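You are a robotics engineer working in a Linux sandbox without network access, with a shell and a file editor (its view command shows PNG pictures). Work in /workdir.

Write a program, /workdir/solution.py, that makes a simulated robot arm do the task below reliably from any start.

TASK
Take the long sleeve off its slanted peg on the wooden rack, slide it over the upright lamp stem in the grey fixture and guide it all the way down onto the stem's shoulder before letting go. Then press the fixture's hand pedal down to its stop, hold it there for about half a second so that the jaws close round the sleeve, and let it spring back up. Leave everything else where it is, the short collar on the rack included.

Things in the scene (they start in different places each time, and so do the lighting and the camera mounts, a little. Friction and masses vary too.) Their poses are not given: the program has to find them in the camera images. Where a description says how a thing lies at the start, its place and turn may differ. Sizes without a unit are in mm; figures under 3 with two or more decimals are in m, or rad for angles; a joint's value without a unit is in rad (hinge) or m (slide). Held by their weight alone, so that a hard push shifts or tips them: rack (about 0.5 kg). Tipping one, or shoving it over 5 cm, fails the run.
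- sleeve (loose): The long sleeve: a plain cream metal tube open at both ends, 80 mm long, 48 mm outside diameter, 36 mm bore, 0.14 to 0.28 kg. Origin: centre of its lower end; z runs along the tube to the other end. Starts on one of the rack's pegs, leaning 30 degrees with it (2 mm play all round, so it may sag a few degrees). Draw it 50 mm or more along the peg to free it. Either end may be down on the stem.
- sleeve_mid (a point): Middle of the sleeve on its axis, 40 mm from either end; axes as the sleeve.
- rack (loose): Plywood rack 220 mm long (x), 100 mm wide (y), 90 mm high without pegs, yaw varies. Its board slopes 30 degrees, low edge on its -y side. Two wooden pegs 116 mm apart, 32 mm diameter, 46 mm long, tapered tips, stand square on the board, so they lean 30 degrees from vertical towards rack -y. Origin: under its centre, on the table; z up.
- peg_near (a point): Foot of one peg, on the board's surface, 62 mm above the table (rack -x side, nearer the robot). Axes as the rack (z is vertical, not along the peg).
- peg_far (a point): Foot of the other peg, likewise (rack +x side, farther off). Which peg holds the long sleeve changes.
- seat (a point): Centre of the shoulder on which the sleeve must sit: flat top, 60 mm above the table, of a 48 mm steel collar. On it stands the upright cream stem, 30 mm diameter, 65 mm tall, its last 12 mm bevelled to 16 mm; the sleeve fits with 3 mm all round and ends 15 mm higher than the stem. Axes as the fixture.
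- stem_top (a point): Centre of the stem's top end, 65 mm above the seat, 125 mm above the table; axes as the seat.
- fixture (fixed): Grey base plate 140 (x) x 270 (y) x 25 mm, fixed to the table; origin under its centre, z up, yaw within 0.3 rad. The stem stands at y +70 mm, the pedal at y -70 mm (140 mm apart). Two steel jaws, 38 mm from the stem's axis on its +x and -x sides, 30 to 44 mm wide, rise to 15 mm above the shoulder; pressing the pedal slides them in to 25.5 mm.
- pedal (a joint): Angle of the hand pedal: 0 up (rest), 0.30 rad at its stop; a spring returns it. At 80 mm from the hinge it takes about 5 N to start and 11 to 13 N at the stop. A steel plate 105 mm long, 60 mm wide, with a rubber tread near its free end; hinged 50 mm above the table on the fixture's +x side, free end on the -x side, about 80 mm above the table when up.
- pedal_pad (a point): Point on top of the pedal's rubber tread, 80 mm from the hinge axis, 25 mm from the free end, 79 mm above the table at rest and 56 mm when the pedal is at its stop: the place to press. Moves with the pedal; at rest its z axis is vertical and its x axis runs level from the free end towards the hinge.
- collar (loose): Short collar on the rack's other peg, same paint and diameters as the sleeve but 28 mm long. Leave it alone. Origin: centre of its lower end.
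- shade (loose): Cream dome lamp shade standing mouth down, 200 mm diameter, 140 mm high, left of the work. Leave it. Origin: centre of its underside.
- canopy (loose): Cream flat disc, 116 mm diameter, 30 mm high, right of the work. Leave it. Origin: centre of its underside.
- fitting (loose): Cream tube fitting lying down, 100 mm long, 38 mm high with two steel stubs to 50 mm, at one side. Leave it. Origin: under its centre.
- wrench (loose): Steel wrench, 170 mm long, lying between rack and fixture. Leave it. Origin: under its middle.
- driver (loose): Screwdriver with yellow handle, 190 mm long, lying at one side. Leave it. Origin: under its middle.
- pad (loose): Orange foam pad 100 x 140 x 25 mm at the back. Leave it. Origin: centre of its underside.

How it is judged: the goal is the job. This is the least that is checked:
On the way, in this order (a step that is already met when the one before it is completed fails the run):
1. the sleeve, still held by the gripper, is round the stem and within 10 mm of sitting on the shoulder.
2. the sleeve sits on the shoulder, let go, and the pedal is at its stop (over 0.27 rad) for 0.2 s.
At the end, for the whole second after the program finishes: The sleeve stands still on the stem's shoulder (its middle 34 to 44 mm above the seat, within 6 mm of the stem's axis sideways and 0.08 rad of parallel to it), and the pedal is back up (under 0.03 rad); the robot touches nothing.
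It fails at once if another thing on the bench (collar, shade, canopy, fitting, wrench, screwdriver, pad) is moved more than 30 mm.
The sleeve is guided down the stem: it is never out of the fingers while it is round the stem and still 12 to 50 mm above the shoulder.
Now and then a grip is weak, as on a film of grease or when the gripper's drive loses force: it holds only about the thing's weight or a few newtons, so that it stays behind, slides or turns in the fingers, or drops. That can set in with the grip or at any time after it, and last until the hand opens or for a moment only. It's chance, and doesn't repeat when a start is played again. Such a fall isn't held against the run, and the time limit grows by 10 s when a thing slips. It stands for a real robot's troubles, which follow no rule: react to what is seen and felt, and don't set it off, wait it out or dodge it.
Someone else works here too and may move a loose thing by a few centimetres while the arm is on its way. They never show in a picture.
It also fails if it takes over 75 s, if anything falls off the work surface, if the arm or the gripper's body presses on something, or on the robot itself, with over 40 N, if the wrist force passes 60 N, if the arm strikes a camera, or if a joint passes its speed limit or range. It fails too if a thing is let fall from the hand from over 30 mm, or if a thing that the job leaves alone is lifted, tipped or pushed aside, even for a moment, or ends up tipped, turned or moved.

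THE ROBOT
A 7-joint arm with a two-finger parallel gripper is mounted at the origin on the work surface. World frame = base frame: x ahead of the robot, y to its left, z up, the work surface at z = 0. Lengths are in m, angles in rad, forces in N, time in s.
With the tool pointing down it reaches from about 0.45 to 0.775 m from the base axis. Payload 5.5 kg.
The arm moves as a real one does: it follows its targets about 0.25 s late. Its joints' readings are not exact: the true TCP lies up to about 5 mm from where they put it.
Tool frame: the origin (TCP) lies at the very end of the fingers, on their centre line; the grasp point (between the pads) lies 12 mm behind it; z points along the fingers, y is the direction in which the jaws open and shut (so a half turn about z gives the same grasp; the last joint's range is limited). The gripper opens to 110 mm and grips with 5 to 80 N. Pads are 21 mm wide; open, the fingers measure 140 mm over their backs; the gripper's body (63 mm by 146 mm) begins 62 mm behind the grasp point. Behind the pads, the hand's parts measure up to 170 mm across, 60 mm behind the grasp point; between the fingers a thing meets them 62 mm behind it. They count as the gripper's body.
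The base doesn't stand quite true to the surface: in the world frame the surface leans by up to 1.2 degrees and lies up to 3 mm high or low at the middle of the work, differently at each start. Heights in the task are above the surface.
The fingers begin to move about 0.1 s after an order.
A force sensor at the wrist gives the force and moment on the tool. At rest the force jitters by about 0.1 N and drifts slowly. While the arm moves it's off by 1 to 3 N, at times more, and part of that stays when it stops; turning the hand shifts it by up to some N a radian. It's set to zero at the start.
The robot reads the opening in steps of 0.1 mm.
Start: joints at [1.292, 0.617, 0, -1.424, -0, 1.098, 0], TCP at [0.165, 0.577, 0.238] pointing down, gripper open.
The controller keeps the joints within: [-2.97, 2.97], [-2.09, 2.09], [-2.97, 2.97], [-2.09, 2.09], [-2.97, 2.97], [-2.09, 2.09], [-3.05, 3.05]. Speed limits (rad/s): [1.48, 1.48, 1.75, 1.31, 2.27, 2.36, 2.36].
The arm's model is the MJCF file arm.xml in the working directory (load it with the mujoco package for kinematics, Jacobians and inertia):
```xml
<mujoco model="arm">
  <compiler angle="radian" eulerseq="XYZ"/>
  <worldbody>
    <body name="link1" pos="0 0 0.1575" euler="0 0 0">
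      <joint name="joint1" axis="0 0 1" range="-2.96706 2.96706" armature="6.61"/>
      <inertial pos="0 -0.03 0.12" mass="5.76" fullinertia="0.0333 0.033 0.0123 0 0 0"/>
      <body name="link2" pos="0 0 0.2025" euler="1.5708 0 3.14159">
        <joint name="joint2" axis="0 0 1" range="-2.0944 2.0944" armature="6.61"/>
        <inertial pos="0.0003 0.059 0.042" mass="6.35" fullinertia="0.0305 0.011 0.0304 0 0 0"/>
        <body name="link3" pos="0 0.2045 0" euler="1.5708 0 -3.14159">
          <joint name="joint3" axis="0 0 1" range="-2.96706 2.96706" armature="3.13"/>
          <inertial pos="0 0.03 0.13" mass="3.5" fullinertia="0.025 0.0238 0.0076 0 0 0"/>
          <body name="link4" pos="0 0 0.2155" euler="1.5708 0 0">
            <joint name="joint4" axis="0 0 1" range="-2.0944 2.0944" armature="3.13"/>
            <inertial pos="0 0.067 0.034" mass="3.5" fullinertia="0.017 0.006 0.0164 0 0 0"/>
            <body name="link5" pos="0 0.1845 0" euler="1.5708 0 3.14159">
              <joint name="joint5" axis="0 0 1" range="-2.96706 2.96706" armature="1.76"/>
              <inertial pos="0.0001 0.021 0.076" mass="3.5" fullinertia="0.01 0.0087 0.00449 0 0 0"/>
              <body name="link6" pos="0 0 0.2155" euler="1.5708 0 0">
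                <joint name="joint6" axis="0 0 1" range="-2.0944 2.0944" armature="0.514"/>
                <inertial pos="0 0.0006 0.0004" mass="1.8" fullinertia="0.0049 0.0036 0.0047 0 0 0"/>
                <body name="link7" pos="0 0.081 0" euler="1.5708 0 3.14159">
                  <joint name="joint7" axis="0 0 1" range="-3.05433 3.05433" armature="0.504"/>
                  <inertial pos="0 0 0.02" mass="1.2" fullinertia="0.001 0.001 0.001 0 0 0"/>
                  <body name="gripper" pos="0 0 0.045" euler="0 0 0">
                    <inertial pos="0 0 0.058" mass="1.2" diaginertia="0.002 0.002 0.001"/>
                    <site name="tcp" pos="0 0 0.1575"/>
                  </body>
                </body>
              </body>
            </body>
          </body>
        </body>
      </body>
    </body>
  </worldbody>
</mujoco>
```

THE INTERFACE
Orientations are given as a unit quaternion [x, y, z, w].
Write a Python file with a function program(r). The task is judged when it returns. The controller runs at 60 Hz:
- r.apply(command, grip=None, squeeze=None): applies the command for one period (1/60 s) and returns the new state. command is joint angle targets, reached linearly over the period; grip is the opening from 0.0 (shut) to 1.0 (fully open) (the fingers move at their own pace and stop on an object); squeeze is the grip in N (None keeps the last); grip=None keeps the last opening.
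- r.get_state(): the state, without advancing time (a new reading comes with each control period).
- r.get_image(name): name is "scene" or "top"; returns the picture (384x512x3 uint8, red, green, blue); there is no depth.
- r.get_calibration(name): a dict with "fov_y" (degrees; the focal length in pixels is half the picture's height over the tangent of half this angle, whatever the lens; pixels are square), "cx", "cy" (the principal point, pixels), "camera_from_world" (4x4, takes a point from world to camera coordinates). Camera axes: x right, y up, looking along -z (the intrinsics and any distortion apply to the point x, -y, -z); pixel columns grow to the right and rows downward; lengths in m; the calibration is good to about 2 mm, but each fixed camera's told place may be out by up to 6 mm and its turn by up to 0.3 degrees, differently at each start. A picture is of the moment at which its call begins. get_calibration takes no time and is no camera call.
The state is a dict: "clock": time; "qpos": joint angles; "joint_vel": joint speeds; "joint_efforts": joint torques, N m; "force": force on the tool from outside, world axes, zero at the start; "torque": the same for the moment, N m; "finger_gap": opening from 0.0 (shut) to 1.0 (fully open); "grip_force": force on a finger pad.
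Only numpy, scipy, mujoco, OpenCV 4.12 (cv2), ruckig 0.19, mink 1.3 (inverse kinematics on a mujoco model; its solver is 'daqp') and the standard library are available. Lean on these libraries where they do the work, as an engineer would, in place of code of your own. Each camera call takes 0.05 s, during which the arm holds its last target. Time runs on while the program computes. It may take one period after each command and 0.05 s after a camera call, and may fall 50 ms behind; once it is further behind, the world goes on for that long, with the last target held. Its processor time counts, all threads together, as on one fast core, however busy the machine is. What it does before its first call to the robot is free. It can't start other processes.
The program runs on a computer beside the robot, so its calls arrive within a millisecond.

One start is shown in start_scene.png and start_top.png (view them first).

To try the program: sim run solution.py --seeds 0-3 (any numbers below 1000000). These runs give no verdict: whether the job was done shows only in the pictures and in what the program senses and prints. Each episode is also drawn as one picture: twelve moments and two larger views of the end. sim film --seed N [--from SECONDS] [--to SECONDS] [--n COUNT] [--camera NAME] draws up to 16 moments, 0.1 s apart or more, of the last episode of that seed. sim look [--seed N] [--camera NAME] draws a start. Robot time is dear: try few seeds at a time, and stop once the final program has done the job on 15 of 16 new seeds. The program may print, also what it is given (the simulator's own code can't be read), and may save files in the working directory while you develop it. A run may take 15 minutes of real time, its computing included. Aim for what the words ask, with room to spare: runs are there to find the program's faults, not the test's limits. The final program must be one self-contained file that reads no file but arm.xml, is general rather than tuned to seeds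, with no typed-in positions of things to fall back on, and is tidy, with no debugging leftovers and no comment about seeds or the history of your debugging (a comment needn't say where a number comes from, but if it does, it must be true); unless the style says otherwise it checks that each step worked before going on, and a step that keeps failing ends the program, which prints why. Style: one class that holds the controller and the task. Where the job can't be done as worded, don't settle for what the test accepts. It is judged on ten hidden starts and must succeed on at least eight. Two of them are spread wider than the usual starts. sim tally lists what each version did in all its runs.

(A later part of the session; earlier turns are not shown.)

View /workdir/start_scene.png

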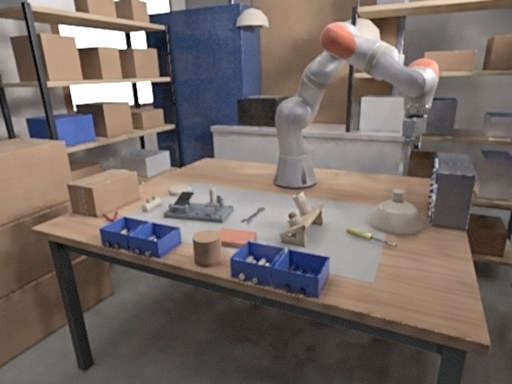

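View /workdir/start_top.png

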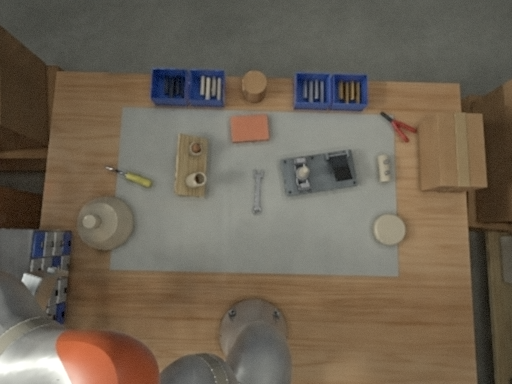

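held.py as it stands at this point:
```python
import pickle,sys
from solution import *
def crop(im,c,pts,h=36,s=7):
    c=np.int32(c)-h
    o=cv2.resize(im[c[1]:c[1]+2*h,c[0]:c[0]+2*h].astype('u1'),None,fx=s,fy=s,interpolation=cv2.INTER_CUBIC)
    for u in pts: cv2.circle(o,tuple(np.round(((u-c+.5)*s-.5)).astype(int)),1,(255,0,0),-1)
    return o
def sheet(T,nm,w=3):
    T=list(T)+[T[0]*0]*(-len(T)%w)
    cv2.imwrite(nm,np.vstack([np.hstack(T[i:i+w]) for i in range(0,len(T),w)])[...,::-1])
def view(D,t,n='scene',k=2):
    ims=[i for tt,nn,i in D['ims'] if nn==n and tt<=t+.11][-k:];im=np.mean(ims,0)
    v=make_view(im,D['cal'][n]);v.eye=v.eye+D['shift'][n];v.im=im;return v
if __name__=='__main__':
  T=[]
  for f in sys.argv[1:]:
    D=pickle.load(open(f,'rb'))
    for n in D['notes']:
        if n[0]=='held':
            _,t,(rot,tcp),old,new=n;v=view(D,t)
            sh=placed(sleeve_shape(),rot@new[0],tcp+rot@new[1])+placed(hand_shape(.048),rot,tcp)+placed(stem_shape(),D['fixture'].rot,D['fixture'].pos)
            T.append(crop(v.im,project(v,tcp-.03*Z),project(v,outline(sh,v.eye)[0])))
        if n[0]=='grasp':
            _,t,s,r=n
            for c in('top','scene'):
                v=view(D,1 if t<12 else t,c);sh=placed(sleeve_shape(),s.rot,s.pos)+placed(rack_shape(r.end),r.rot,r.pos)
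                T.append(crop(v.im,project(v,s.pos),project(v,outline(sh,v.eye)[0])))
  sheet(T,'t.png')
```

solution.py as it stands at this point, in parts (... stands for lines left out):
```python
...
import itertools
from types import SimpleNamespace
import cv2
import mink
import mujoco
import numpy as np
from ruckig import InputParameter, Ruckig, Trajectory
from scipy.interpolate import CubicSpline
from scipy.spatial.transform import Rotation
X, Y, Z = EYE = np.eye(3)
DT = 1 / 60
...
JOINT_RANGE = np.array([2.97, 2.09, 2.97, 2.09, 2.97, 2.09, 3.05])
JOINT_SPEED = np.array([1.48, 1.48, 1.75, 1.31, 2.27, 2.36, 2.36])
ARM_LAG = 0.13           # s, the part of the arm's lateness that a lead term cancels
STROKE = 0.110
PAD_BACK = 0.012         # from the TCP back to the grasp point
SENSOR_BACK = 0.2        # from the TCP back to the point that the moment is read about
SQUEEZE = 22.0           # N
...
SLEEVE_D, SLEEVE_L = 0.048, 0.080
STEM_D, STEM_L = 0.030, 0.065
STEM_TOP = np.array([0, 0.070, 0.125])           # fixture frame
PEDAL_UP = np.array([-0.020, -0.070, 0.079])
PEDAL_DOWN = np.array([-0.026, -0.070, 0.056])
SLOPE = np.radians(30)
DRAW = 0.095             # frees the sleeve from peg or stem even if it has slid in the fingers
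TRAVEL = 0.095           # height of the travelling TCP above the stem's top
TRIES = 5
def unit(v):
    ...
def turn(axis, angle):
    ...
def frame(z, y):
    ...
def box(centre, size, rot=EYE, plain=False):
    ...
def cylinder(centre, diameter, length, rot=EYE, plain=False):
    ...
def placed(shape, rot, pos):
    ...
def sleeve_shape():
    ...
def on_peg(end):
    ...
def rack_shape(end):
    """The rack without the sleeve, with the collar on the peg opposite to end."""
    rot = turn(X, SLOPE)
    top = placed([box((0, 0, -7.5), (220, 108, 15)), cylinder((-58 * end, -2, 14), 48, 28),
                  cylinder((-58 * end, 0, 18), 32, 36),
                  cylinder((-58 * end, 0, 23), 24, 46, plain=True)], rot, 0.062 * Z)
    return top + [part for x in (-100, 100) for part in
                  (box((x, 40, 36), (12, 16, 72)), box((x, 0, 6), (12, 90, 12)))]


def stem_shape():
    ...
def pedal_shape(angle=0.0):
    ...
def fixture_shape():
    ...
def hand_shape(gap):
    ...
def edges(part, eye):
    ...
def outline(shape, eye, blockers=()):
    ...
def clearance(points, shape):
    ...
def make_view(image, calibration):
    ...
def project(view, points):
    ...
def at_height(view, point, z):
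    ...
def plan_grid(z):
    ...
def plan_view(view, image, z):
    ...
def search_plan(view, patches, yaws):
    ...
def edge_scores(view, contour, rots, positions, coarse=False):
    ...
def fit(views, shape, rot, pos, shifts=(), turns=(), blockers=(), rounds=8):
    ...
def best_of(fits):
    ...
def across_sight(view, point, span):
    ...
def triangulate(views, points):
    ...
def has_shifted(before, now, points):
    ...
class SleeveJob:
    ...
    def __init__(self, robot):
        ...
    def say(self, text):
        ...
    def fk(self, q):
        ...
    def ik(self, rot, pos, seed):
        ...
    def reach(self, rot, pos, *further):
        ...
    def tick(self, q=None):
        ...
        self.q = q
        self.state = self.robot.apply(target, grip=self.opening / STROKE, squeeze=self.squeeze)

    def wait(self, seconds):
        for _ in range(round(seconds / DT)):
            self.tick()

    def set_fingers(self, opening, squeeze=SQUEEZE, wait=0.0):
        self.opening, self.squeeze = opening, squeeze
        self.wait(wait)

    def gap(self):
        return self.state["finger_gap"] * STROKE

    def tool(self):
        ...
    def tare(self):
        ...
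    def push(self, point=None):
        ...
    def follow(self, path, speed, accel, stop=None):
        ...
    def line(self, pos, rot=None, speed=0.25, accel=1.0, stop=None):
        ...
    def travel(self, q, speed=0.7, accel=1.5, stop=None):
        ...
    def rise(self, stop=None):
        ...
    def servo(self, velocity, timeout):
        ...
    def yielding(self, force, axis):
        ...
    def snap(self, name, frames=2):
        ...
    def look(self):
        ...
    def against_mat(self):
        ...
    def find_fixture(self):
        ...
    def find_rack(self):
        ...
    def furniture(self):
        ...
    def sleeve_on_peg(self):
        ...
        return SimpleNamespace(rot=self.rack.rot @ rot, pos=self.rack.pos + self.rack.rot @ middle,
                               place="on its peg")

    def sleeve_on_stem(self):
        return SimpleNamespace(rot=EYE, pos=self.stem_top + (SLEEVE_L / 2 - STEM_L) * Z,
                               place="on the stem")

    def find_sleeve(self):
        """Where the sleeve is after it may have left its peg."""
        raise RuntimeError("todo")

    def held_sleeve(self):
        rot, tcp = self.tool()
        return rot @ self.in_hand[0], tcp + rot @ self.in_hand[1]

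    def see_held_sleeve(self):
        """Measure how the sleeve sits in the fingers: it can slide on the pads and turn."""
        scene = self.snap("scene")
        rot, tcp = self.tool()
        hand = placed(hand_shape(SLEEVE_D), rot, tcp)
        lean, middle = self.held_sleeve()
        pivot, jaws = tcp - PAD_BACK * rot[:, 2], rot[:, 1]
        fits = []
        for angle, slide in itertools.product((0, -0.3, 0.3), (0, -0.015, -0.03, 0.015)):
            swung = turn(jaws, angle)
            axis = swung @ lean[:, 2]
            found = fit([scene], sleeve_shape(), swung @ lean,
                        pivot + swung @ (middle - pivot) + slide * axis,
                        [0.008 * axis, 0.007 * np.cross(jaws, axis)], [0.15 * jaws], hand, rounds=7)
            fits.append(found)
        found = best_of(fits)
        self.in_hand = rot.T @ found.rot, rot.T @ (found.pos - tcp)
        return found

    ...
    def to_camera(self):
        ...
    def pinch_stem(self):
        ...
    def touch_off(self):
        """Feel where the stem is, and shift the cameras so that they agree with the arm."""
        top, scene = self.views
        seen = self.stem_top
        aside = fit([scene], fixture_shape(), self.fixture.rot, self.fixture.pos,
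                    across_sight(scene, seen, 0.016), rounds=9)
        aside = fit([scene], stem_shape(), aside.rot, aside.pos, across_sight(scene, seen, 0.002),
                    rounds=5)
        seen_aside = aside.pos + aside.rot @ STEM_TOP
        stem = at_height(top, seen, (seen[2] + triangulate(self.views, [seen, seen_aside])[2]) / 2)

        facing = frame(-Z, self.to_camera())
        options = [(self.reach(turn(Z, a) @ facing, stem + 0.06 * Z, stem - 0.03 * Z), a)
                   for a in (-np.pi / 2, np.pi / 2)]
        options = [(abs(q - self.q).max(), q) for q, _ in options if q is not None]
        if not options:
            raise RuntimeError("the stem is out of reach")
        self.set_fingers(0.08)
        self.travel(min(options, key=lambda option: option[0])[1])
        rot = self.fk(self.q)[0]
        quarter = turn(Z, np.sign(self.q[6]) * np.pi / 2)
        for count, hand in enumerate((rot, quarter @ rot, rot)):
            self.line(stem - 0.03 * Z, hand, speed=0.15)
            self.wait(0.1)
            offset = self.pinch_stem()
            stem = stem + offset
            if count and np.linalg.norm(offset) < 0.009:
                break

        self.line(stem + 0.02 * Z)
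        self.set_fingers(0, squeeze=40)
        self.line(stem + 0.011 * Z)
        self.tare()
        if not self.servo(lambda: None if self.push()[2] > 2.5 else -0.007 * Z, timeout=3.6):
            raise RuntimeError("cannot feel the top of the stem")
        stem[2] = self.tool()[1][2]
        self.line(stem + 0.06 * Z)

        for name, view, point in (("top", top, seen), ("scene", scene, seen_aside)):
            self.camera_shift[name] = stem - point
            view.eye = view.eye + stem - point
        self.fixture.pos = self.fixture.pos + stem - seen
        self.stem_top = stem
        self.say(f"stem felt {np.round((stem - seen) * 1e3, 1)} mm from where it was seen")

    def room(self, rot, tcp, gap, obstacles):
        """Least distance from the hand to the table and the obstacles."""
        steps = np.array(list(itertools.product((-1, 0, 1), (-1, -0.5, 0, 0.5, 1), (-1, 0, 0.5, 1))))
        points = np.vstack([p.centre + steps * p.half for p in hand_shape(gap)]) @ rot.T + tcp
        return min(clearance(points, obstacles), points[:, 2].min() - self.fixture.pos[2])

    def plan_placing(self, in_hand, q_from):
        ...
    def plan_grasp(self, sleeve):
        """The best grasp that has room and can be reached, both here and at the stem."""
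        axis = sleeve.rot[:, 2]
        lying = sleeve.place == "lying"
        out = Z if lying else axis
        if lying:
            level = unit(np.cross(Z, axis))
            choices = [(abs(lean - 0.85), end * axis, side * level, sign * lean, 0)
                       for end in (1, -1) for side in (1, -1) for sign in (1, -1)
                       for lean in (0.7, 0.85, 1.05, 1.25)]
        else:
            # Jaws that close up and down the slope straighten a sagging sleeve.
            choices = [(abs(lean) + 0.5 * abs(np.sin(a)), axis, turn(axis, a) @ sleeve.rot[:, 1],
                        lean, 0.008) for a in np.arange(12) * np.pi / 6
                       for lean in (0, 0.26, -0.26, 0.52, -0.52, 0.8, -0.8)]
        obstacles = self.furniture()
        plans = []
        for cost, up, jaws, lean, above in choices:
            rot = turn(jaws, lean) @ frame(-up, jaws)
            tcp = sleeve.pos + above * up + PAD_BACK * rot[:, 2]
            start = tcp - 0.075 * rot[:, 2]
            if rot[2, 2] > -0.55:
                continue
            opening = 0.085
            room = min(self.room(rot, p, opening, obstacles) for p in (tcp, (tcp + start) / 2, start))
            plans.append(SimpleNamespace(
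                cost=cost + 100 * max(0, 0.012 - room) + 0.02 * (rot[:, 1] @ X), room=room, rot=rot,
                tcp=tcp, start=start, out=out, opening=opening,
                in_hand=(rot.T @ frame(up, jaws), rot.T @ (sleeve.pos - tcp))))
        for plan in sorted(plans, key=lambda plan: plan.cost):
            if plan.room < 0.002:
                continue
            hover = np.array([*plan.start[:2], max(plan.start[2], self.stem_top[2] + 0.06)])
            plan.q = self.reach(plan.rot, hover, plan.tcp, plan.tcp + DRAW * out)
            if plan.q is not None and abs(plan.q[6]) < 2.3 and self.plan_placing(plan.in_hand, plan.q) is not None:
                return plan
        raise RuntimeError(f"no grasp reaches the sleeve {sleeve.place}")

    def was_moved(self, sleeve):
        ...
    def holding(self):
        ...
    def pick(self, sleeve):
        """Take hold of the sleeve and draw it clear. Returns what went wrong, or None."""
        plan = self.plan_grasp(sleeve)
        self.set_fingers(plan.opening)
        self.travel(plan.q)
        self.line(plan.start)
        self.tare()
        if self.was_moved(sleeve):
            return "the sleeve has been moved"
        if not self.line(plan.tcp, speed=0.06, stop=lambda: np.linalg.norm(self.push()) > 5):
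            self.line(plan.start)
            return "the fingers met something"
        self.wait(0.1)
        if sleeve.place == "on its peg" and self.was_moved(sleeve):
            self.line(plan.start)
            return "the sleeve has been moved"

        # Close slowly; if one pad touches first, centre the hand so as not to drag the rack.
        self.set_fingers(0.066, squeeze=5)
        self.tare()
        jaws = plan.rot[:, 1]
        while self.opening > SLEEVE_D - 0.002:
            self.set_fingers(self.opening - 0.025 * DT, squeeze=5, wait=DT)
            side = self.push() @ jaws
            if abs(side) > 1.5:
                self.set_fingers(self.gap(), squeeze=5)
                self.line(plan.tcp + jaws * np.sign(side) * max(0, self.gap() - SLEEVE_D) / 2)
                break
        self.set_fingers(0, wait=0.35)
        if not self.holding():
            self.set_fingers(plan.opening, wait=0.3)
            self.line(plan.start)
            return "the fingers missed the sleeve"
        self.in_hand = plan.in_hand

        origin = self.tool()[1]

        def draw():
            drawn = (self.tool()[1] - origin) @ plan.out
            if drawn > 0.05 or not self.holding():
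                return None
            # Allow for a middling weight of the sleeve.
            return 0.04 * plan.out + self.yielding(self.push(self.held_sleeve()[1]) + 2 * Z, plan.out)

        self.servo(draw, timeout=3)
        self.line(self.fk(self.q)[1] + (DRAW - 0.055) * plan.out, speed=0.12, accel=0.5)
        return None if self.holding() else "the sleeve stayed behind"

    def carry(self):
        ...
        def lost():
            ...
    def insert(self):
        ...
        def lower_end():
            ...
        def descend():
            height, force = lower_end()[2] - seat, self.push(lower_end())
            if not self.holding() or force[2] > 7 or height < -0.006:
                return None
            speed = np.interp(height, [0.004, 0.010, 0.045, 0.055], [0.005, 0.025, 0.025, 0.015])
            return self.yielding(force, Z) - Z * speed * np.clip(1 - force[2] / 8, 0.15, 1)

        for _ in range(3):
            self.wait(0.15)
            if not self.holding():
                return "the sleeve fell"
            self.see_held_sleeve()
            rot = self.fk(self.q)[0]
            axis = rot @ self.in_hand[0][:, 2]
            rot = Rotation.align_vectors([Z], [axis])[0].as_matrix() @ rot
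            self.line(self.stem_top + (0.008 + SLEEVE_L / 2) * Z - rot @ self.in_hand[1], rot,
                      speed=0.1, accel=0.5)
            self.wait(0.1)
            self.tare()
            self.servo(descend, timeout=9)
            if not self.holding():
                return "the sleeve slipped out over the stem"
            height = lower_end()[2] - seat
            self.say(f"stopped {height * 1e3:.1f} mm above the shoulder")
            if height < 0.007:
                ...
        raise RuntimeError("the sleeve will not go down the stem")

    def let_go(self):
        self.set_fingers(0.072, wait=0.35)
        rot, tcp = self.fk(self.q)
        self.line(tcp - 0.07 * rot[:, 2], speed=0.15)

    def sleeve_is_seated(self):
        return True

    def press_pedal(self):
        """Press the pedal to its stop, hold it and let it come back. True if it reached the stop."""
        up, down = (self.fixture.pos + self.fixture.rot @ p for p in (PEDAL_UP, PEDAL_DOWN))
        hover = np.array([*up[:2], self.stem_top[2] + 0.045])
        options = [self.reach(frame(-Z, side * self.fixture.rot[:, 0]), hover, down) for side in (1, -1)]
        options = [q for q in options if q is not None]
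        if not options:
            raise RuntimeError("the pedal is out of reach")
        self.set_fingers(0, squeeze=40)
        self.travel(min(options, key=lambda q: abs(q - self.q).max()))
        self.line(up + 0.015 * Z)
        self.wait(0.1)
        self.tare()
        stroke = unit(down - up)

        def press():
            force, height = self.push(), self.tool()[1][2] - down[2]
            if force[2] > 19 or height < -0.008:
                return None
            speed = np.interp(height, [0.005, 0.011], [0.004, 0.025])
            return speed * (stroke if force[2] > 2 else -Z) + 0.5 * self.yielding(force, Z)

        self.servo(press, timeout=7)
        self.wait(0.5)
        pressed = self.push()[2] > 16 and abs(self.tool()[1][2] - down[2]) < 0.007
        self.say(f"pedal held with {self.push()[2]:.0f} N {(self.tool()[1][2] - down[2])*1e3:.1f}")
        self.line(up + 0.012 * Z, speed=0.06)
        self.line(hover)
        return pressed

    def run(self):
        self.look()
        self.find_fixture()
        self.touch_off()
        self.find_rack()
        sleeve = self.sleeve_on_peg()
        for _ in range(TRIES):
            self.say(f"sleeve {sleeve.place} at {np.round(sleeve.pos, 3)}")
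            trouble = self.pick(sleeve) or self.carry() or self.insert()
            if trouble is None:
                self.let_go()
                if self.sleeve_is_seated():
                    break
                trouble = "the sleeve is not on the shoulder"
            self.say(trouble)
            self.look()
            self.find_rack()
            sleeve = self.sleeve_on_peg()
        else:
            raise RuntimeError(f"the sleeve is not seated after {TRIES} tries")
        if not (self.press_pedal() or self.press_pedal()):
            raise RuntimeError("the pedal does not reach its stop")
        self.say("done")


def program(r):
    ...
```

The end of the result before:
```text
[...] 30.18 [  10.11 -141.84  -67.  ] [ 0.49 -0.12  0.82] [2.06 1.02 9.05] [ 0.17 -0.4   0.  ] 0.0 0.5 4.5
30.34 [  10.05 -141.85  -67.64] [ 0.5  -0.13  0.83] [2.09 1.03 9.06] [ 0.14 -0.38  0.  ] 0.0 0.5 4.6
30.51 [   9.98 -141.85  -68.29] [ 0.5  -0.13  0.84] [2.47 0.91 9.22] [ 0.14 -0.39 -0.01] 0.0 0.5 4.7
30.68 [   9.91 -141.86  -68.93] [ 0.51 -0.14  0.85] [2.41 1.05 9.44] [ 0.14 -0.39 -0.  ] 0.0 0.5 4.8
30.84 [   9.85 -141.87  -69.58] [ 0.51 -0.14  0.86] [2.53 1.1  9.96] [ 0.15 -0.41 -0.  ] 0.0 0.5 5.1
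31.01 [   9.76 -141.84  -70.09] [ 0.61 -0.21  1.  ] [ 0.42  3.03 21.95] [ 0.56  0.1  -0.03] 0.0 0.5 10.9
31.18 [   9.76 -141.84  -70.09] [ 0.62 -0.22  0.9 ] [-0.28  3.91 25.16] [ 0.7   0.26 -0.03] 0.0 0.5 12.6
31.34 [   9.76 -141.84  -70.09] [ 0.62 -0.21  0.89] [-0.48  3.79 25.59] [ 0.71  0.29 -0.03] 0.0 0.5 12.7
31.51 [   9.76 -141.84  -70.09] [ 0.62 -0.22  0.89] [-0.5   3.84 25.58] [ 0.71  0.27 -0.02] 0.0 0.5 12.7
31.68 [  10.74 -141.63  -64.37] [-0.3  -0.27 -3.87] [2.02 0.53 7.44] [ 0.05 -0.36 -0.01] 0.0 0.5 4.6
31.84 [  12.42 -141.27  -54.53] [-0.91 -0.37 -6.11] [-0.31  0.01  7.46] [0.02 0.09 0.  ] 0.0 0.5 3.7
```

```bash
cd /workdir; python - <<'E'
s=open('solution.py').read()
def rep(a,b,n=1):
    global s
    assert s.count(a)==n,(a,s.count(a))
    s=s.replace(a,b)
def between(a,b,new):
    global s
    i=s.index(a);j=s.index(b,i);s=s[:i]+new+s[j:]
rep('''    def set_fingers(self, opening, squeeze=SQUEEZE, wait=0.0):
        self.opening, self.squeeze = opening, squeeze
''','''    def set_fingers(self, opening, squeeze=None, wait=0.0):
        self.opening, self.squeeze = opening, squeeze or self.squeeze
''')
rep("self.set_fingers(0, wait=0.35)","self.set_fingers(0, wait=0.3)\n        self.set_fingers(0, SQUEEZE, wait=0.15)")
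rep("self.opening - 0.025 * DT, squeeze=5, wait=DT","self.opening - 0.025 * DT, wait=DT")
rep("self.set_fingers(self.gap(), squeeze=5)","self.set_fingers(self.gap())")
rep("self.set_fingers(0.066, squeeze=5)","self.set_fingers(0.066, squeeze=5, wait=0.1)")
rep("-0.007 * Z, timeout=3.6","-0.007 * Z, timeout=4")
rep("self.line(stem + 0.011 * Z)","self.line(stem + 0.013 * Z)")
rep('''                  cylinder((-58 * end, 0, 18), 32, 36),
                  cylinder((-58 * end, 0, 23), 24, 46, plain=True)], rot, 0.062 * Z)''','''                  cylinder((-58 * end, 0, 18), 32, 36)]
                 + [cylinder((x, 0, 23), 28, 46, plain=True) for x in (-58, 58)], rot, 0.062 * Z)''')
between("    def find_sleeve(self):","    def held_sleeve",'''    def table_height(self, point):
        """Height of the table, from its heights under the fixture and under the rack."""
        span = self.rack.pos - self.fixture.pos
        share = (point - self.fixture.pos)[:2] @ span[:2] / (span[:2] @ span[:2])
        return self.fixture.pos[2] + np.clip(share, 0, 1) * span[2]

    def new_things(self):
        """The likeliest places of something cream that was not in the first top picture."""
        top, first = self.views[0], self.first_views[0]
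        dark, warm = self.against_mat()
        light, warmth = top.light - first.light, top.warmth - first.warmth
        change = np.hypot(light - np.median(light), 2 * (warmth - np.median(warmth)))
        fresh = np.clip(change / 0.15 - 0.3, 0, 1) * np.clip(2 * warm, 0, 1) * (dark < 0.5)
        plan = cv2.GaussianBlur(plan_view(top, fresh, 0.03), (0, 0), 4)
        places = []
        while len(places) < 3 and plan.max() > 0.15:
            i, j = np.unravel_index(plan.argmax(), plan.shape)
            places.append(plan_grid(0.03)[i, j])
            cv2.circle(plan, (int(j), int(i)), 12, 0, -1)
        return places

    def find_sleeve(self):
        """Where the sleeve is after it may have left its peg."""
        top, shape, blockers = self.views[0], sleeve_shape(), self.furniture()
        held_up = [self.sleeve_on_peg(), self.sleeve_on_stem()]
        for sleeve in held_up:
            sleeve.score = fit(self.views, shape, sleeve.rot, sleeve.pos, 0.003 * EYE,
                               blockers=blockers, rounds=5).score
        poses = [(EYE, z) for z in (0.04, 0.065)] + [
            (turn(Z, yaw) @ turn(X, lean), z) for lean, z, yaws in
            ((np.pi / 2, 0.024, 6), (np.pi / 2, 0.055, 6), (np.pi / 2, 0.09, 6), (1.0, 0.045, 12))
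            for yaw in np.arange(yaws) * np.pi / 6]
        rough = []
        for place, (rot, z) in itertools.product(self.new_things(), poses):
            pos = at_height(top, place, z + self.table_height(place))
            rough.append(fit(self.views, shape, rot, pos, np.diag([0.016, 0.016, 0.008]),
                             0.25 * rot.T[:2], blockers, rounds=3))
        loose = []
        for guess in sorted(rough, key=lambda guess: -guess.score)[:8]:
            found = fit(self.views, shape, guess.rot, guess.pos, 0.006 * EYE, 0.15 * guess.rot.T[:2],
                        blockers)
            found.place = "loose"
            if all(np.linalg.norm(found.pos - sleeve.pos) > 0.015 for sleeve in held_up):
                loose.append(found)
        sleeve = best_of(held_up + loose)
        if sleeve.score < 0.4:
            raise RuntimeError("cannot find the sleeve")
        return sleeve

''')
between("        fits = []\n        for angle, slide","        self.in_hand = rot.T @ found.rot",'''        fits = []
        for angle, slide in itertools.product((None, 0, -0.3, 0.3), (0, -0.015, -0.03, 0.015)):
            swung = turn(jaws, angle or 0)
            axis = swung @ lean[:, 2]
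            found = fit([scene], sleeve_shape(), swung @ lean,
                        pivot + swung @ (middle - pivot) + slide * axis,
                        [0.008 * axis, 0.007 * np.cross(jaws, axis)],
                        [] if angle is None else [0.15 * jaws], hand, rounds=7)
            # A turn is believed only if it fits clearly better than none.
            found.score -= 0 if angle is None else 0.1
            fits.append(found)
        found = best_of(fits)
''')
rep("points[:, 2].min() - self.fixture.pos[2])","points[:, 2].min() - self.table_height(tcp))")
between("        axis = sleeve.rot[:, 2]\n        lying","        for plan in sorted(plans",'''        loose = sleeve.place == "loose"
        axis = sleeve.rot[:, 2]
        # On the peg, jaws that close up and down the slope straighten a sagging sleeve.
        best_jaws = frame(axis, Z + 1e-3 * X)[:, 0] if loose else sleeve.rot[:, 1]
        out = Z if loose else axis
        obstacles = self.furniture()
        plans = []
        for up, twist, lean in itertools.product(
                (axis, -axis), np.arange(12) * np.pi / 6,
                (0, 0.26, -0.26, 0.52, -0.52, 0.8, -0.8, 1.05, -1.05, 1.25, -1.25)):
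            jaws = turn(axis, twist) @ best_jaws
            rot = turn(jaws, lean) @ frame(-up, jaws)
            if rot[2, 2] > -0.55 or not (loose or up @ out > 0):
                continue
            # Held a little above its middle, the sleeve hangs straight even in a weak grip.
            tcp = sleeve.pos + 0.008 * np.cos(lean) * up + PAD_BACK * rot[:, 2]
            start = tcp - 0.075 * rot[:, 2]
            for opening in (0.085, 0.064):
                room = min(self.room(rot, p, opening, obstacles) for p in (tcp, (tcp + start) / 2, start))
                if room > 0.007:
                    break
            cost = (abs(lean) + 0.5 * abs(np.sin(twist)) * (abs(axis[2]) < 0.97) + 0.02 * jaws[0]
                    + 150 * max(0, 0.008 - room) + 15 * (0.085 - opening))
            plans.append(SimpleNamespace(
                cost=cost, room=room, rot=rot, tcp=tcp, start=start, out=out, opening=opening,
                in_hand=(rot.T @ frame(up, jaws), rot.T @ (sleeve.pos - tcp))))
''')
rep("height < -0.006:","height < -0.009:")
rep("[0.004, 0.010, 0.045, 0.055]","[0.005, 0.011, 0.045, 0.055]")
rep("if height < 0.007:","if height < 0.008:")
between("    def sleeve_is_seated","    def press_pedal",'''    def fixture_shows(self, wanted, otherwise):
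        """Whether the scene camera sees one shape on the fixture better than another."""
        scene, rot, pos = self.snap("scene"), self.fixture.rot, self.fixture.pos
        shifts = across_sight(scene, pos, 0.002)
        a, b = (fit([scene], shape, rot, pos, shifts, rounds=4).score for shape in (wanted, otherwise))
        print('   shows %.2f %.2f'%(a,b))
        return a > b

    def sleeve_is_seated(self):
        return self.fixture_shows(placed(sleeve_shape(), EYE, STEM_TOP + (SLEEVE_L / 2 - STEM_L) * Z),
                                  stem_shape())

''')
rep("        return pressed\n","        return pressed and self.fixture_shows(pedal_shape(0), pedal_shape(0.3))\n")
rep('''            self.find_rack()
            sleeve = self.sleeve_on_peg()
        else:''','''            self.find_rack()
            sleeve = self.find_sleeve()
            if released and sleeve.place == "on the stem":
                break
        else:''')
rep('''            if trouble is None:
                self.let_go()''','''            released = trouble is None
            if released:
                self.let_go()''')
rep('''f"sleeve {sleeve.place} at {np.round(sleeve.pos, 3)}"''','''f"sleeve {sleeve.place} at {np.round(sleeve.pos, 3)} {np.round(sleeve.rot[:,2],2)} {getattr(sleeve,'score',0):.2f}"''')
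open('solution.py','w').write(s)
E
cat solution.py devtail.py > dev.py; sim run dev.py --seeds 3-10
```

```text
seed 3: ran (35.14 s, 0.47 s of it while the program computed)
  peaks (forces smoothed over 0.04 s; joint_speed as a share of its limit): {'wrist_N': 26.76, 'joint_speed': 0.7}
  printed:
    data/r1799223514915430707.pkl
     10.5 s  stem felt [-2.4  0.8 -3. ] mm from where it was seen
       touch_off ends 10.5  maxF 25.5 gap 0.5
     10.5 s  sleeve on its peg at [0.455 0.187 0.095] [-0.23 -0.44  0.87] 0.00
       grasp cost 0.51 room 27 [ 0.05  0.48  0.02 -1.92  0.61  0.83 -0.46] rack [ 0.517  0.18  -0.001] 0.89
       pick ends 18.0  maxF 4.4 gap 47.8
       carry ends 20.0  maxF 5.0 gap 47.8
       held: score 0.92 shift [-2.8  0.  -0.4] turn [ 0.  -1.8 -0. ]
     25.6 s  stopped 1.9 mm above the shoulder
       insert ends 25.6  maxF 7.1 gap 47.8
       let_go ends 26.7  maxF 12.3 gap 72.0
       shows 0.88 0.52
     32.2 s  pedal held with 27 N -1.4
       shows 1.36 0.73
       press_pedal ends 33.7  maxF 26.9 gap 0.5
     33.7 s  done
seed 4: ran (35.99 s, 0.46 s of it while the program computed)
  peaks (forces smoothed over 0.04 s; joint_speed as a share of its limit): {'wrist_N': 26.39, 'joint_speed': 0.7}
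  printed:
    data/r1799223514915426537.pkl
     10.1 s  stem felt [ 5.7 -2.9  2.1] mm from where it was seen
       touch_off ends 10.1  maxF 16.9 gap 0.5
     10.1 s  sleeve on its peg at [ 0.652 -0.183  0.095] [-0.12 -0.49  0.87] 0.00
       grasp cost 0.00 room 26 [-0.54  0.96  0.02 -1.05  0.5   1.32 -0.46] rack [ 0.601 -0.148 -0.001] 0.82
       pick ends 17.8  maxF 12.6 gap 48.0
       carry ends 20.3  maxF 3.7 gap 48.0
       held: score 1.14 shift [ 2.8  0.  -0.1] turn [-0.  0. -0.]
     26.8 s  stopped -2.8 mm above the shoulder
       insert ends 26.8  maxF 8.0 gap 48.0
       let_go ends 28.0  maxF 10.6 gap 72.0
       shows 0.72 0.43
     33.0 s  pedal held with 26 N 0.5
       shows 1.16 0.51
       press_pedal ends 34.6  maxF 26.4 gap 0.5
     34.6 s  done
seed 5: ran (34.93 s, 0.42 s of it while the program computed)
  peaks (forces smoothed over 0.04 s; joint_speed as a share of its limit): {'wrist_N': 34.54, 'joint_speed': 0.7}
  printed:
    data/r1799223514935593094.pkl
     10.2 s  stem felt [ 1.3 -4.8 -1.4] mm from where it was seen
       touch_off ends 10.2  maxF 27.4 gap 0.5
     10.2 s  sleeve on its peg at [0.427 0.331 0.104] [-0.18 -0.47  0.87] 0.00
       grasp cost 0.27 room 27 [ 0.27  0.52  0.04 -1.91  0.84  0.78 -0.02] rack [0.489 0.33  0.009] 0.83
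       pick ends 17.7  maxF 10.2 gap 48.2
       carry ends 19.9  maxF 5.4 gap 48.2
       held: score 0.91 shift [-1.6 -0.  -2.1] turn [-0. -0.  0.]
     24.9 s  stopped 6.5 mm above the shoulder
       insert ends 24.9  maxF 22.4 gap 48.2
       let_go ends 26.0  maxF 38.4 gap 72.0
       shows 0.67 0.54
     31.9 s  pedal held with 27 N -2.7
       shows 1.43 0.73
       press_pedal ends 33.5  maxF 27.4 gap 0.5
     33.5 s  done
seed 6: ran (33.72 s, 0.4 s of it while the program computed)
  peaks (forces smoothed over 0.04 s; joint_speed as a share of its limit): {'wrist_N': 29.36, 'joint_speed': 0.7}
  printed:
    data/r1799223515005993381.pkl
      8.8 s  stem felt [ 4.6 -1.3  4.7] mm from where it was seen
       touch_off ends 8.8  maxF 22.6 gap 0.5
      8.8 s  sleeve on its peg at [ 0.618 -0.164  0.1  ] [-0.03 -0.5   0.87] 0.00
       grasp cost 0.00 room 27 [-0.52  0.93  0.02 -1.09  0.46  1.38 -0.6 ] rack [ 0.562 -0.139  0.004] 0.77
       pick ends 16.6  maxF 5.2 gap 48.0
       carry ends 19.3  maxF 4.5 gap 48.0
       held: score 1.02 shift [ 6.2 -0.  -2.4] turn [0. 0. 0.]
     24.3 s  stopped 5.0 mm above the shoulder
       insert ends 24.3  maxF 14.3 gap 48.0
       let_go ends 25.4  maxF 24.5 gap 72.0
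       shows 0.65 0.53
     30.8 s  pedal held with 29 N -0.6
       shows 1.26 0.59
       press_pedal ends 32.3  maxF 30.0 gap 0.5
     32.3 s  done
seed 7: ran (36.98 s, 0.44 s of it while the program computed)
  peaks (forces smoothed over 0.04 s; joint_speed as a share of its limit): {'wrist_N': 26.1, 'joint_speed': 0.7}
  printed:
    data/r1799223571345108236.pkl
     10.9 s  stem felt [-0.8 -3.1 -1.2] mm from where it was seen
       touch_off ends 10.9  maxF 24.9 gap 0.5
     10.9 s  sleeve on its peg at [0.551 0.112 0.097] [-0.03 -0.5   0.87] 0.00
       grasp cost 0.00 room 27 [-0.14  0.63  0.03 -1.68  0.63  0.97 -0.46] rack [0.61  0.13  0.001] 0.79
       pick ends 18.5  maxF 10.9 gap 48.2
       carry ends 20.5  maxF 4.9 gap 48.2
       held: score 1.01 shift [-2.7  0.   0.2] turn [-0. -0.  0.]
     26.9 s  stopped -1.8 mm above the shoulder
       insert ends 26.9  maxF 6.8 gap 48.2
       let_go ends 28.0  maxF 9.1 gap 72.0
       shows 0.68 0.43
     34.0 s  pedal held with 26 N -2.9
       shows 1.22 0.70
       press_pedal ends 35.6  maxF 26.5 gap 0.5
     35.6 s  done
seed 8: ran (55.74 s, 4.24 s of it while the program computed)
  peaks (forces smoothed over 0.04 s; joint_speed as a share of its limit): {'wrist_N': 15.31, 'joint_speed': 0.7}
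  printed:
    data/r1799223573324248863.pkl
      9.2 s  stem felt [ 0.7 -0.1 -0.1] mm from where it was seen
       touch_off ends 9.2  maxF 17.6 gap 0.5
      9.2 s  sleeve on its peg at [ 0.536 -0.283  0.1  ] [-0.09 -0.49  0.87] 0.00
       grasp cost 0.00 room 27 [-0.74  0.9   0.02 -1.16  0.43  1.39 -0.7 ] rack [ 0.597 -0.272  0.004] 0.77
       pick ends 17.3  maxF 4.7 gap 48.0
       carry ends 20.3  maxF 5.2 gap 48.0
       held: score 0.95 shift [-4.   0.  -0.9] turn [ 0.  0. -0.]
     25.7 s  stopped 4.3 mm above the shoulder
       insert ends 25.7  maxF 5.7 gap 48.0
       let_go ends 26.8  maxF 7.7 gap 72.0
       shows 0.50 0.50
     26.8 s  the sleeve is not on the shoulder
     29.1 s  sleeve loose at [ 0.517 -0.258  0.088] [ 0.98 -0.15  0.13] 0.89
       grasp cost 2.14 room 5 [-0.6   1.14  0.01 -0.73  0.23  1.85 -0.61] rack [ 0.595 -0.274  0.003] 0.64
       pick ends 37.5  maxF 5.7 gap 64.0
     37.5 s  the fingers missed the sleeve
     40.9 s  sleeve loose at [ 0.52  -0.236  0.088] [ 0.95 -0.26  0.15] 0.87
       grasp cost 2.00 room 5 [-0.6   1.06  0.01 -0.88  0.29  1.73 -0.54] rack [ 0.596 -0.258  0.003] 0.64
       pick ends 49.6  maxF 4.8 gap 64.0
     49.6 s  the fingers missed the sleeve
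     52.9 s  sleeve loose at [ 0.532 -0.207  0.09 ] [ 0.9  -0.39  0.18] 0.93
     52.9 s  giving up: no grasp reaches the sleeve loose
seed 9: ran (35.28 s, 0.44 s of it while the program computed)
  peaks (forces smoothed over 0.04 s; joint_speed as a share of its limit): {'wrist_N': 26.38, 'joint_speed': 0.7}
  printed:
    data/r1799223573156459377.pkl
     10.2 s  stem felt [-6.7 -4.2  0.3] mm from where it was seen
       touch_off ends 10.2  maxF 28.7 gap 0.5
     10.2 s  sleeve on its peg at [0.689 0.107 0.092] [-0.05 -0.5   0.87] 0.00
       grasp cost 0.00 room 27 [-0.11  0.89  0.02 -1.19  0.56  1.14 -0.27] rack [ 0.633  0.134 -0.003] 0.85
       pick ends 17.9  maxF 4.5 gap 48.0
       carry ends 19.8  maxF 6.1 gap 48.0
       held: score 1.10 shift [0.7 0.  0.3] turn [ 0. -0. -0.]
     26.3 s  stopped -1.4 mm above the shoulder
       insert ends 26.3  maxF 6.9 gap 48.0
       let_go ends 27.4  maxF 12.2 gap 72.0
       shows 0.76 0.47
     32.3 s  pedal held with 26 N 0.8
       shows 1.46 0.93
       press_pedal ends 33.9  maxF 26.5 gap 0.5
     33.9 s  done
seed 10: ran (35.03 s, 0.47 s of it while the program computed)
  peaks (forces smoothed over 0.04 s; joint_speed as a share of its limit): {'wrist_N': 26.9, 'joint_speed': 0.7}
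  printed:
    data/r1799223576605744024.pkl
      9.2 s  stem felt [ 1.3 -3.2  4. ] mm from where it was seen
       touch_off ends 9.2  maxF 18.7 gap 0.5
      9.2 s  sleeve on its peg at [ 0.711 -0.109  0.094] [ 0.3  -0.4   0.87] 0.00
       grasp cost 0.51 room 27 [-0.35  1.16  0.01 -0.63  0.39  1.57 -0.45] rack [ 0.652 -0.127 -0.002] 0.69
       pick ends 17.0  maxF 6.1 gap 47.8
       carry ends 19.7  maxF 5.0 gap 47.8
       held: score 0.80 shift [ 2.3  0.  -1.2] turn [-0.   0.1  0. ]
     25.5 s  stopped 1.3 mm above the shoulder
       insert ends 25.5  maxF 6.4 gap 47.8
       let_go ends 26.6  maxF 8.0 gap 72.0
       shows 0.68 0.36
     32.1 s  pedal held with 27 N -0.9
       shows 1.07 0.39
       press_pedal ends 33.6  maxF 27.2 gap 0.5
     33.6 s  done
seed 3 drawn, picture: /workdir/pics/film_25_3.png
seed 4 drawn, picture: /workdir/pics/film_25_4.png
seed 5 drawn, picture: /workdir/pics/film_25_5.png
seed 6 drawn, picture: /workdir/pics/film_25_6.png
seed 7 drawn, picture: /workdir/pics/film_25_7.png
seed 8 drawn, picture: /workdir/pics/film_25_8.png
seed 9 drawn, picture: /workdir/pics/film_25_9.png
seed 10 drawn, picture: /workdir/pics/film_25_10.png
8 run
```

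View /workdir/pics/film_25_8.png

```bash
cd /workdir; cat > seat.py <<'E'
from held import *
T=[]
for f in sys.argv[1:]:
    D=pickle.load(open(f,'rb'))
    t=[n for n in D['notes'] if n[0]=='let_go'][0][1]+1.2;v=view(D,t)
    sh=placed(sleeve_shape(),EYE,D['stem']-.025*Z)
    T.append(crop(view(D,1).im,project(v,D['stem']),project(v,outline(placed(stem_shape(),D['fixture'].rot,D['fixture'].pos),v.eye)[0])[::2],26,7))
    T.append(crop(v.im,project(v,D['stem']),project(v,outline(sh,v.eye)[0])[::2],26,7))
sheet(T,'t.png',4)
E
python seat.py $(ls data/r17992235*)
```

View /workdir/t.png

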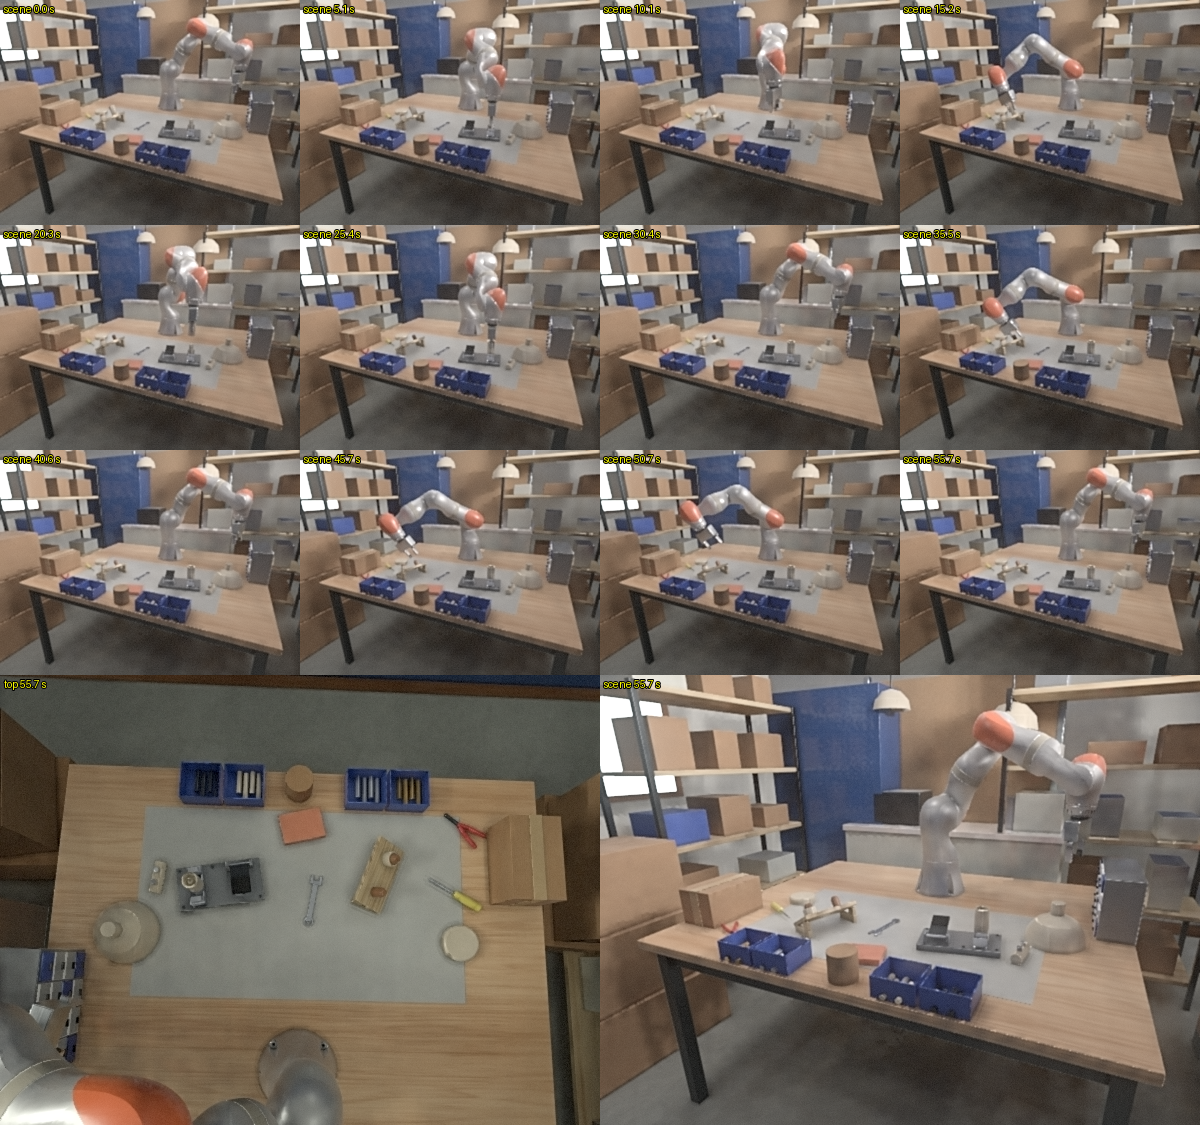

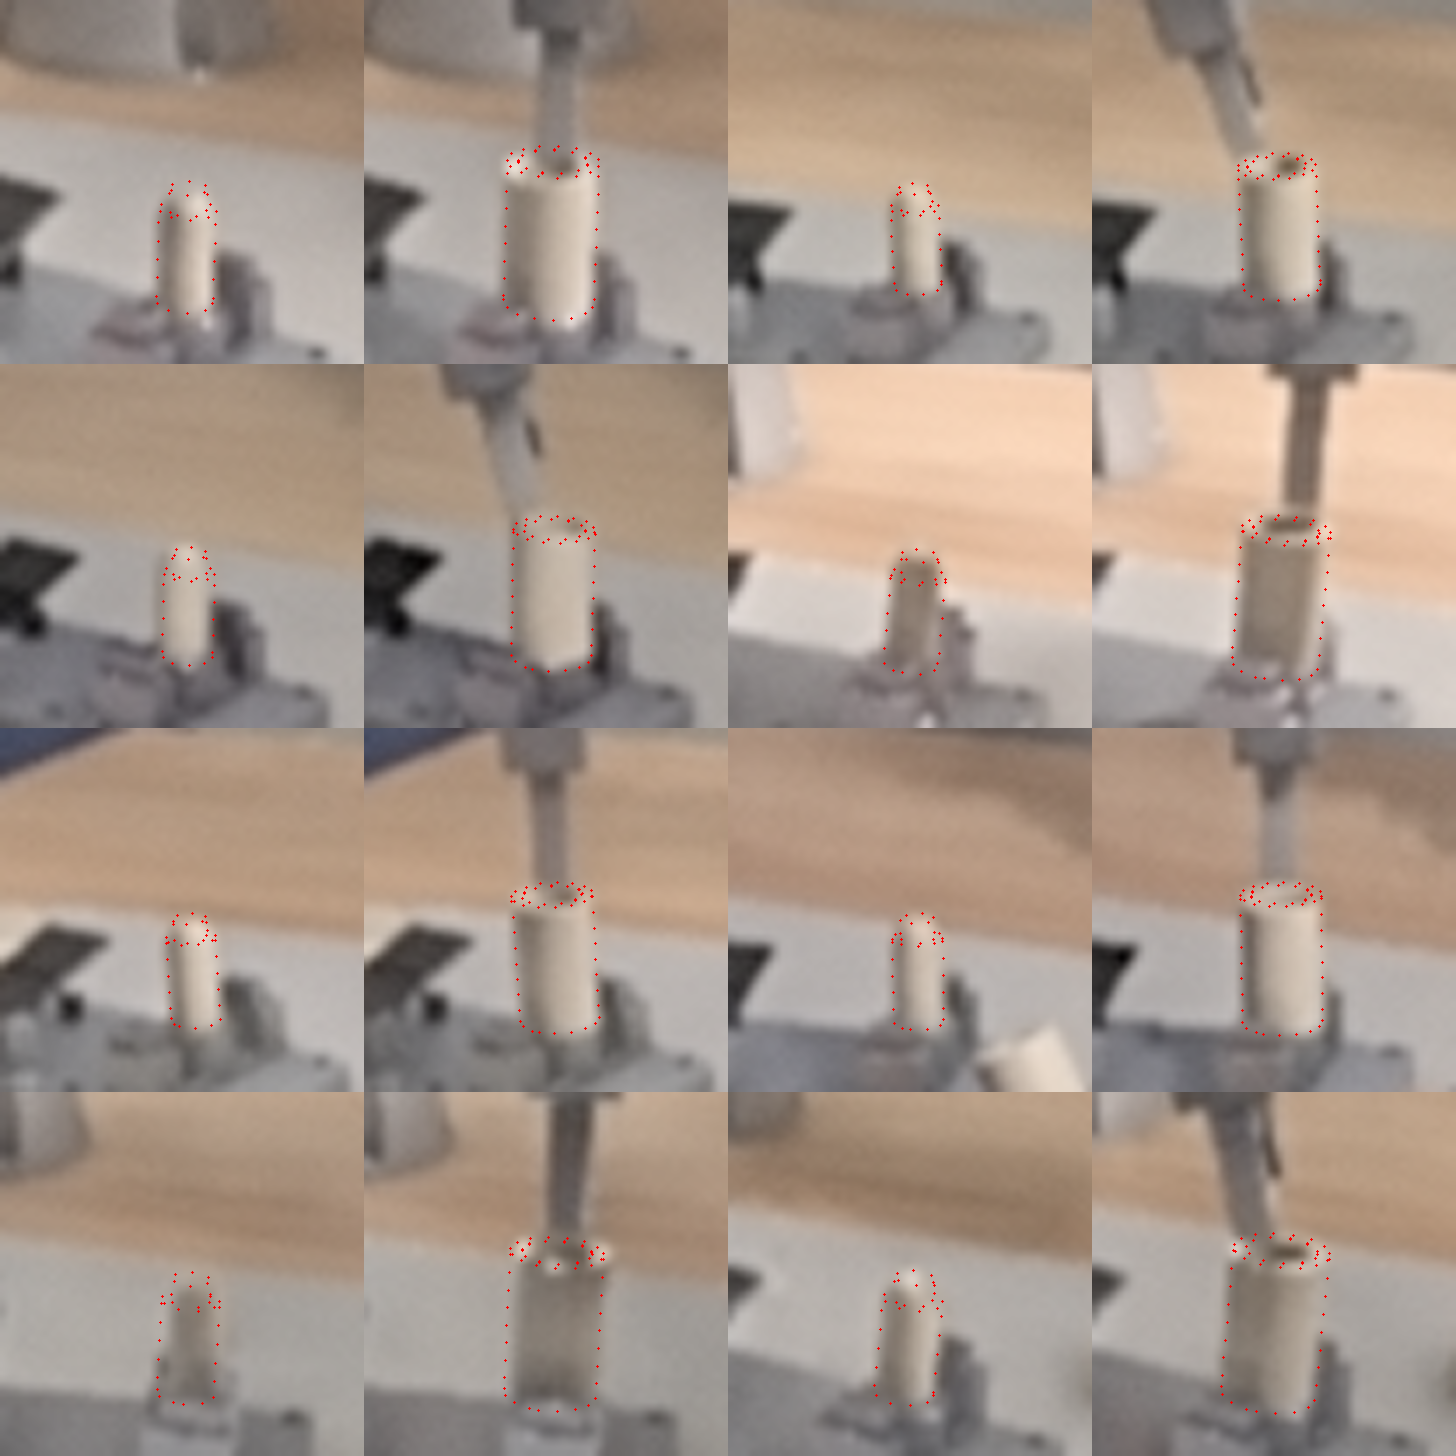

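```bash
cd /workdir; cat > ev.py <<'E'
from held import *
import glob
np.set_printoptions(precision=2,suppress=True,linewidth=200)
m=mujoco.MjModel.from_xml_path('arm.xml');d=mujoco.MjData(m)
def fk(q): d.qpos[:]=q;mujoco.mj_kinematics(m,d);return d.site_xmat[0].reshape(3,3).copy(),d.site_xpos[0].copy()
for f in sorted(glob.glob('data/r*')):
    D=pickle.load(open(f,'rb'));F=D['fixture'];stem=D['stem']
    tl=[n for n in D['notes'] if n[0]=='let_go'][0][1];v=view(D,tl+1.2);v0=view(D,1)
    rot,tcp=fk([l for l in D['log'] if l[0]['clock']<=tl][-1][0]['qpos'])
    h=[n for n in D['notes'] if n[0]=='held'][0];ih=h[4]
    height=(tcp+rot@ih[1])[2]-.04-(stem[2]-.065)
    a=fit([v0],fixture_shape(),F.rot,F.pos,across_sight(v0,stem,.008),rounds=9)
    g=fit([v],sleeve_shape(),EYE,stem-.025*Z,across_sight(v,stem,.002),rounds=5)
    c=outline(sleeve_shape(),v.eye-g.pos)
    print('height %.1f'%(height*1e3),'nominal %.1f'%(((tcp+rot@h[3][1])[2]-.04-(stem[2]-.065))*1e3),'wholefix-stem',(a.pos-F.pos)*1e3,'seated',(g.pos-stem+.025*Z)*1e3,'%.2f %.2f'%(g.score,edge_scores(v0,c,EYE[None],g.pos[None])[0]))
E
python ev.py
```

```text
height -3.4 nominal -2.7 wholefix-stem [ 0.69  0.31 -1.78] seated [ 0.82  4.22 -3.92] 0.41 0.40
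height 1.8 nominal 0.8 wholefix-stem [ 0.01 -0.35  0.14] seated [-1.11  4.2   0.66] 0.38 0.39
height 2.8 nominal 4.5 wholefix-stem [-0.42  0.42  0.41] seated [ 2.79 -2.65 -3.  ] 0.33 0.31
height -2.8 nominal -2.9 wholefix-stem [ 0.98 -1.56 -1.2 ] seated [ 2.18 -2.84 -3.16] 0.72 0.21
height 1.9 nominal 2.4 wholefix-stem [ 0.59 -1.59  0.77] seated [ 0.17 -0.69  0.55] 0.87 0.19
height 6.5 nominal 4.9 wholefix-stem [ 0.6  -3.2   2.53] seated [-0.63 -1.36  3.24] 0.67 0.30
height 5.0 nominal 2.6 wholefix-stem [-0.74 -1.66  2.9 ] seated [-1.29  0.49  3.13] 0.65 0.10
height -1.8 nominal -1.6 wholefix-stem [ 1.23  0.47 -3.81] seated [ 0.98 -0.8  -1.16] 0.69 0.26
height -1.4 nominal -1.2 wholefix-stem [-0.83  1.37  0.27] seated [ 0.52 -0.05 -1.35] 0.76 0.30
height 4.3 nominal 3.4 wholefix-stem [-1.73  3.56  2.51] seated [-1.18  2.26  1.8 ] 0.49 0.36
height 1.3 nominal 0.7 wholefix-stem [-0.13  0.21  0.21] seated [ 1.29 -2.14 -2.07] 0.68 0.34
```

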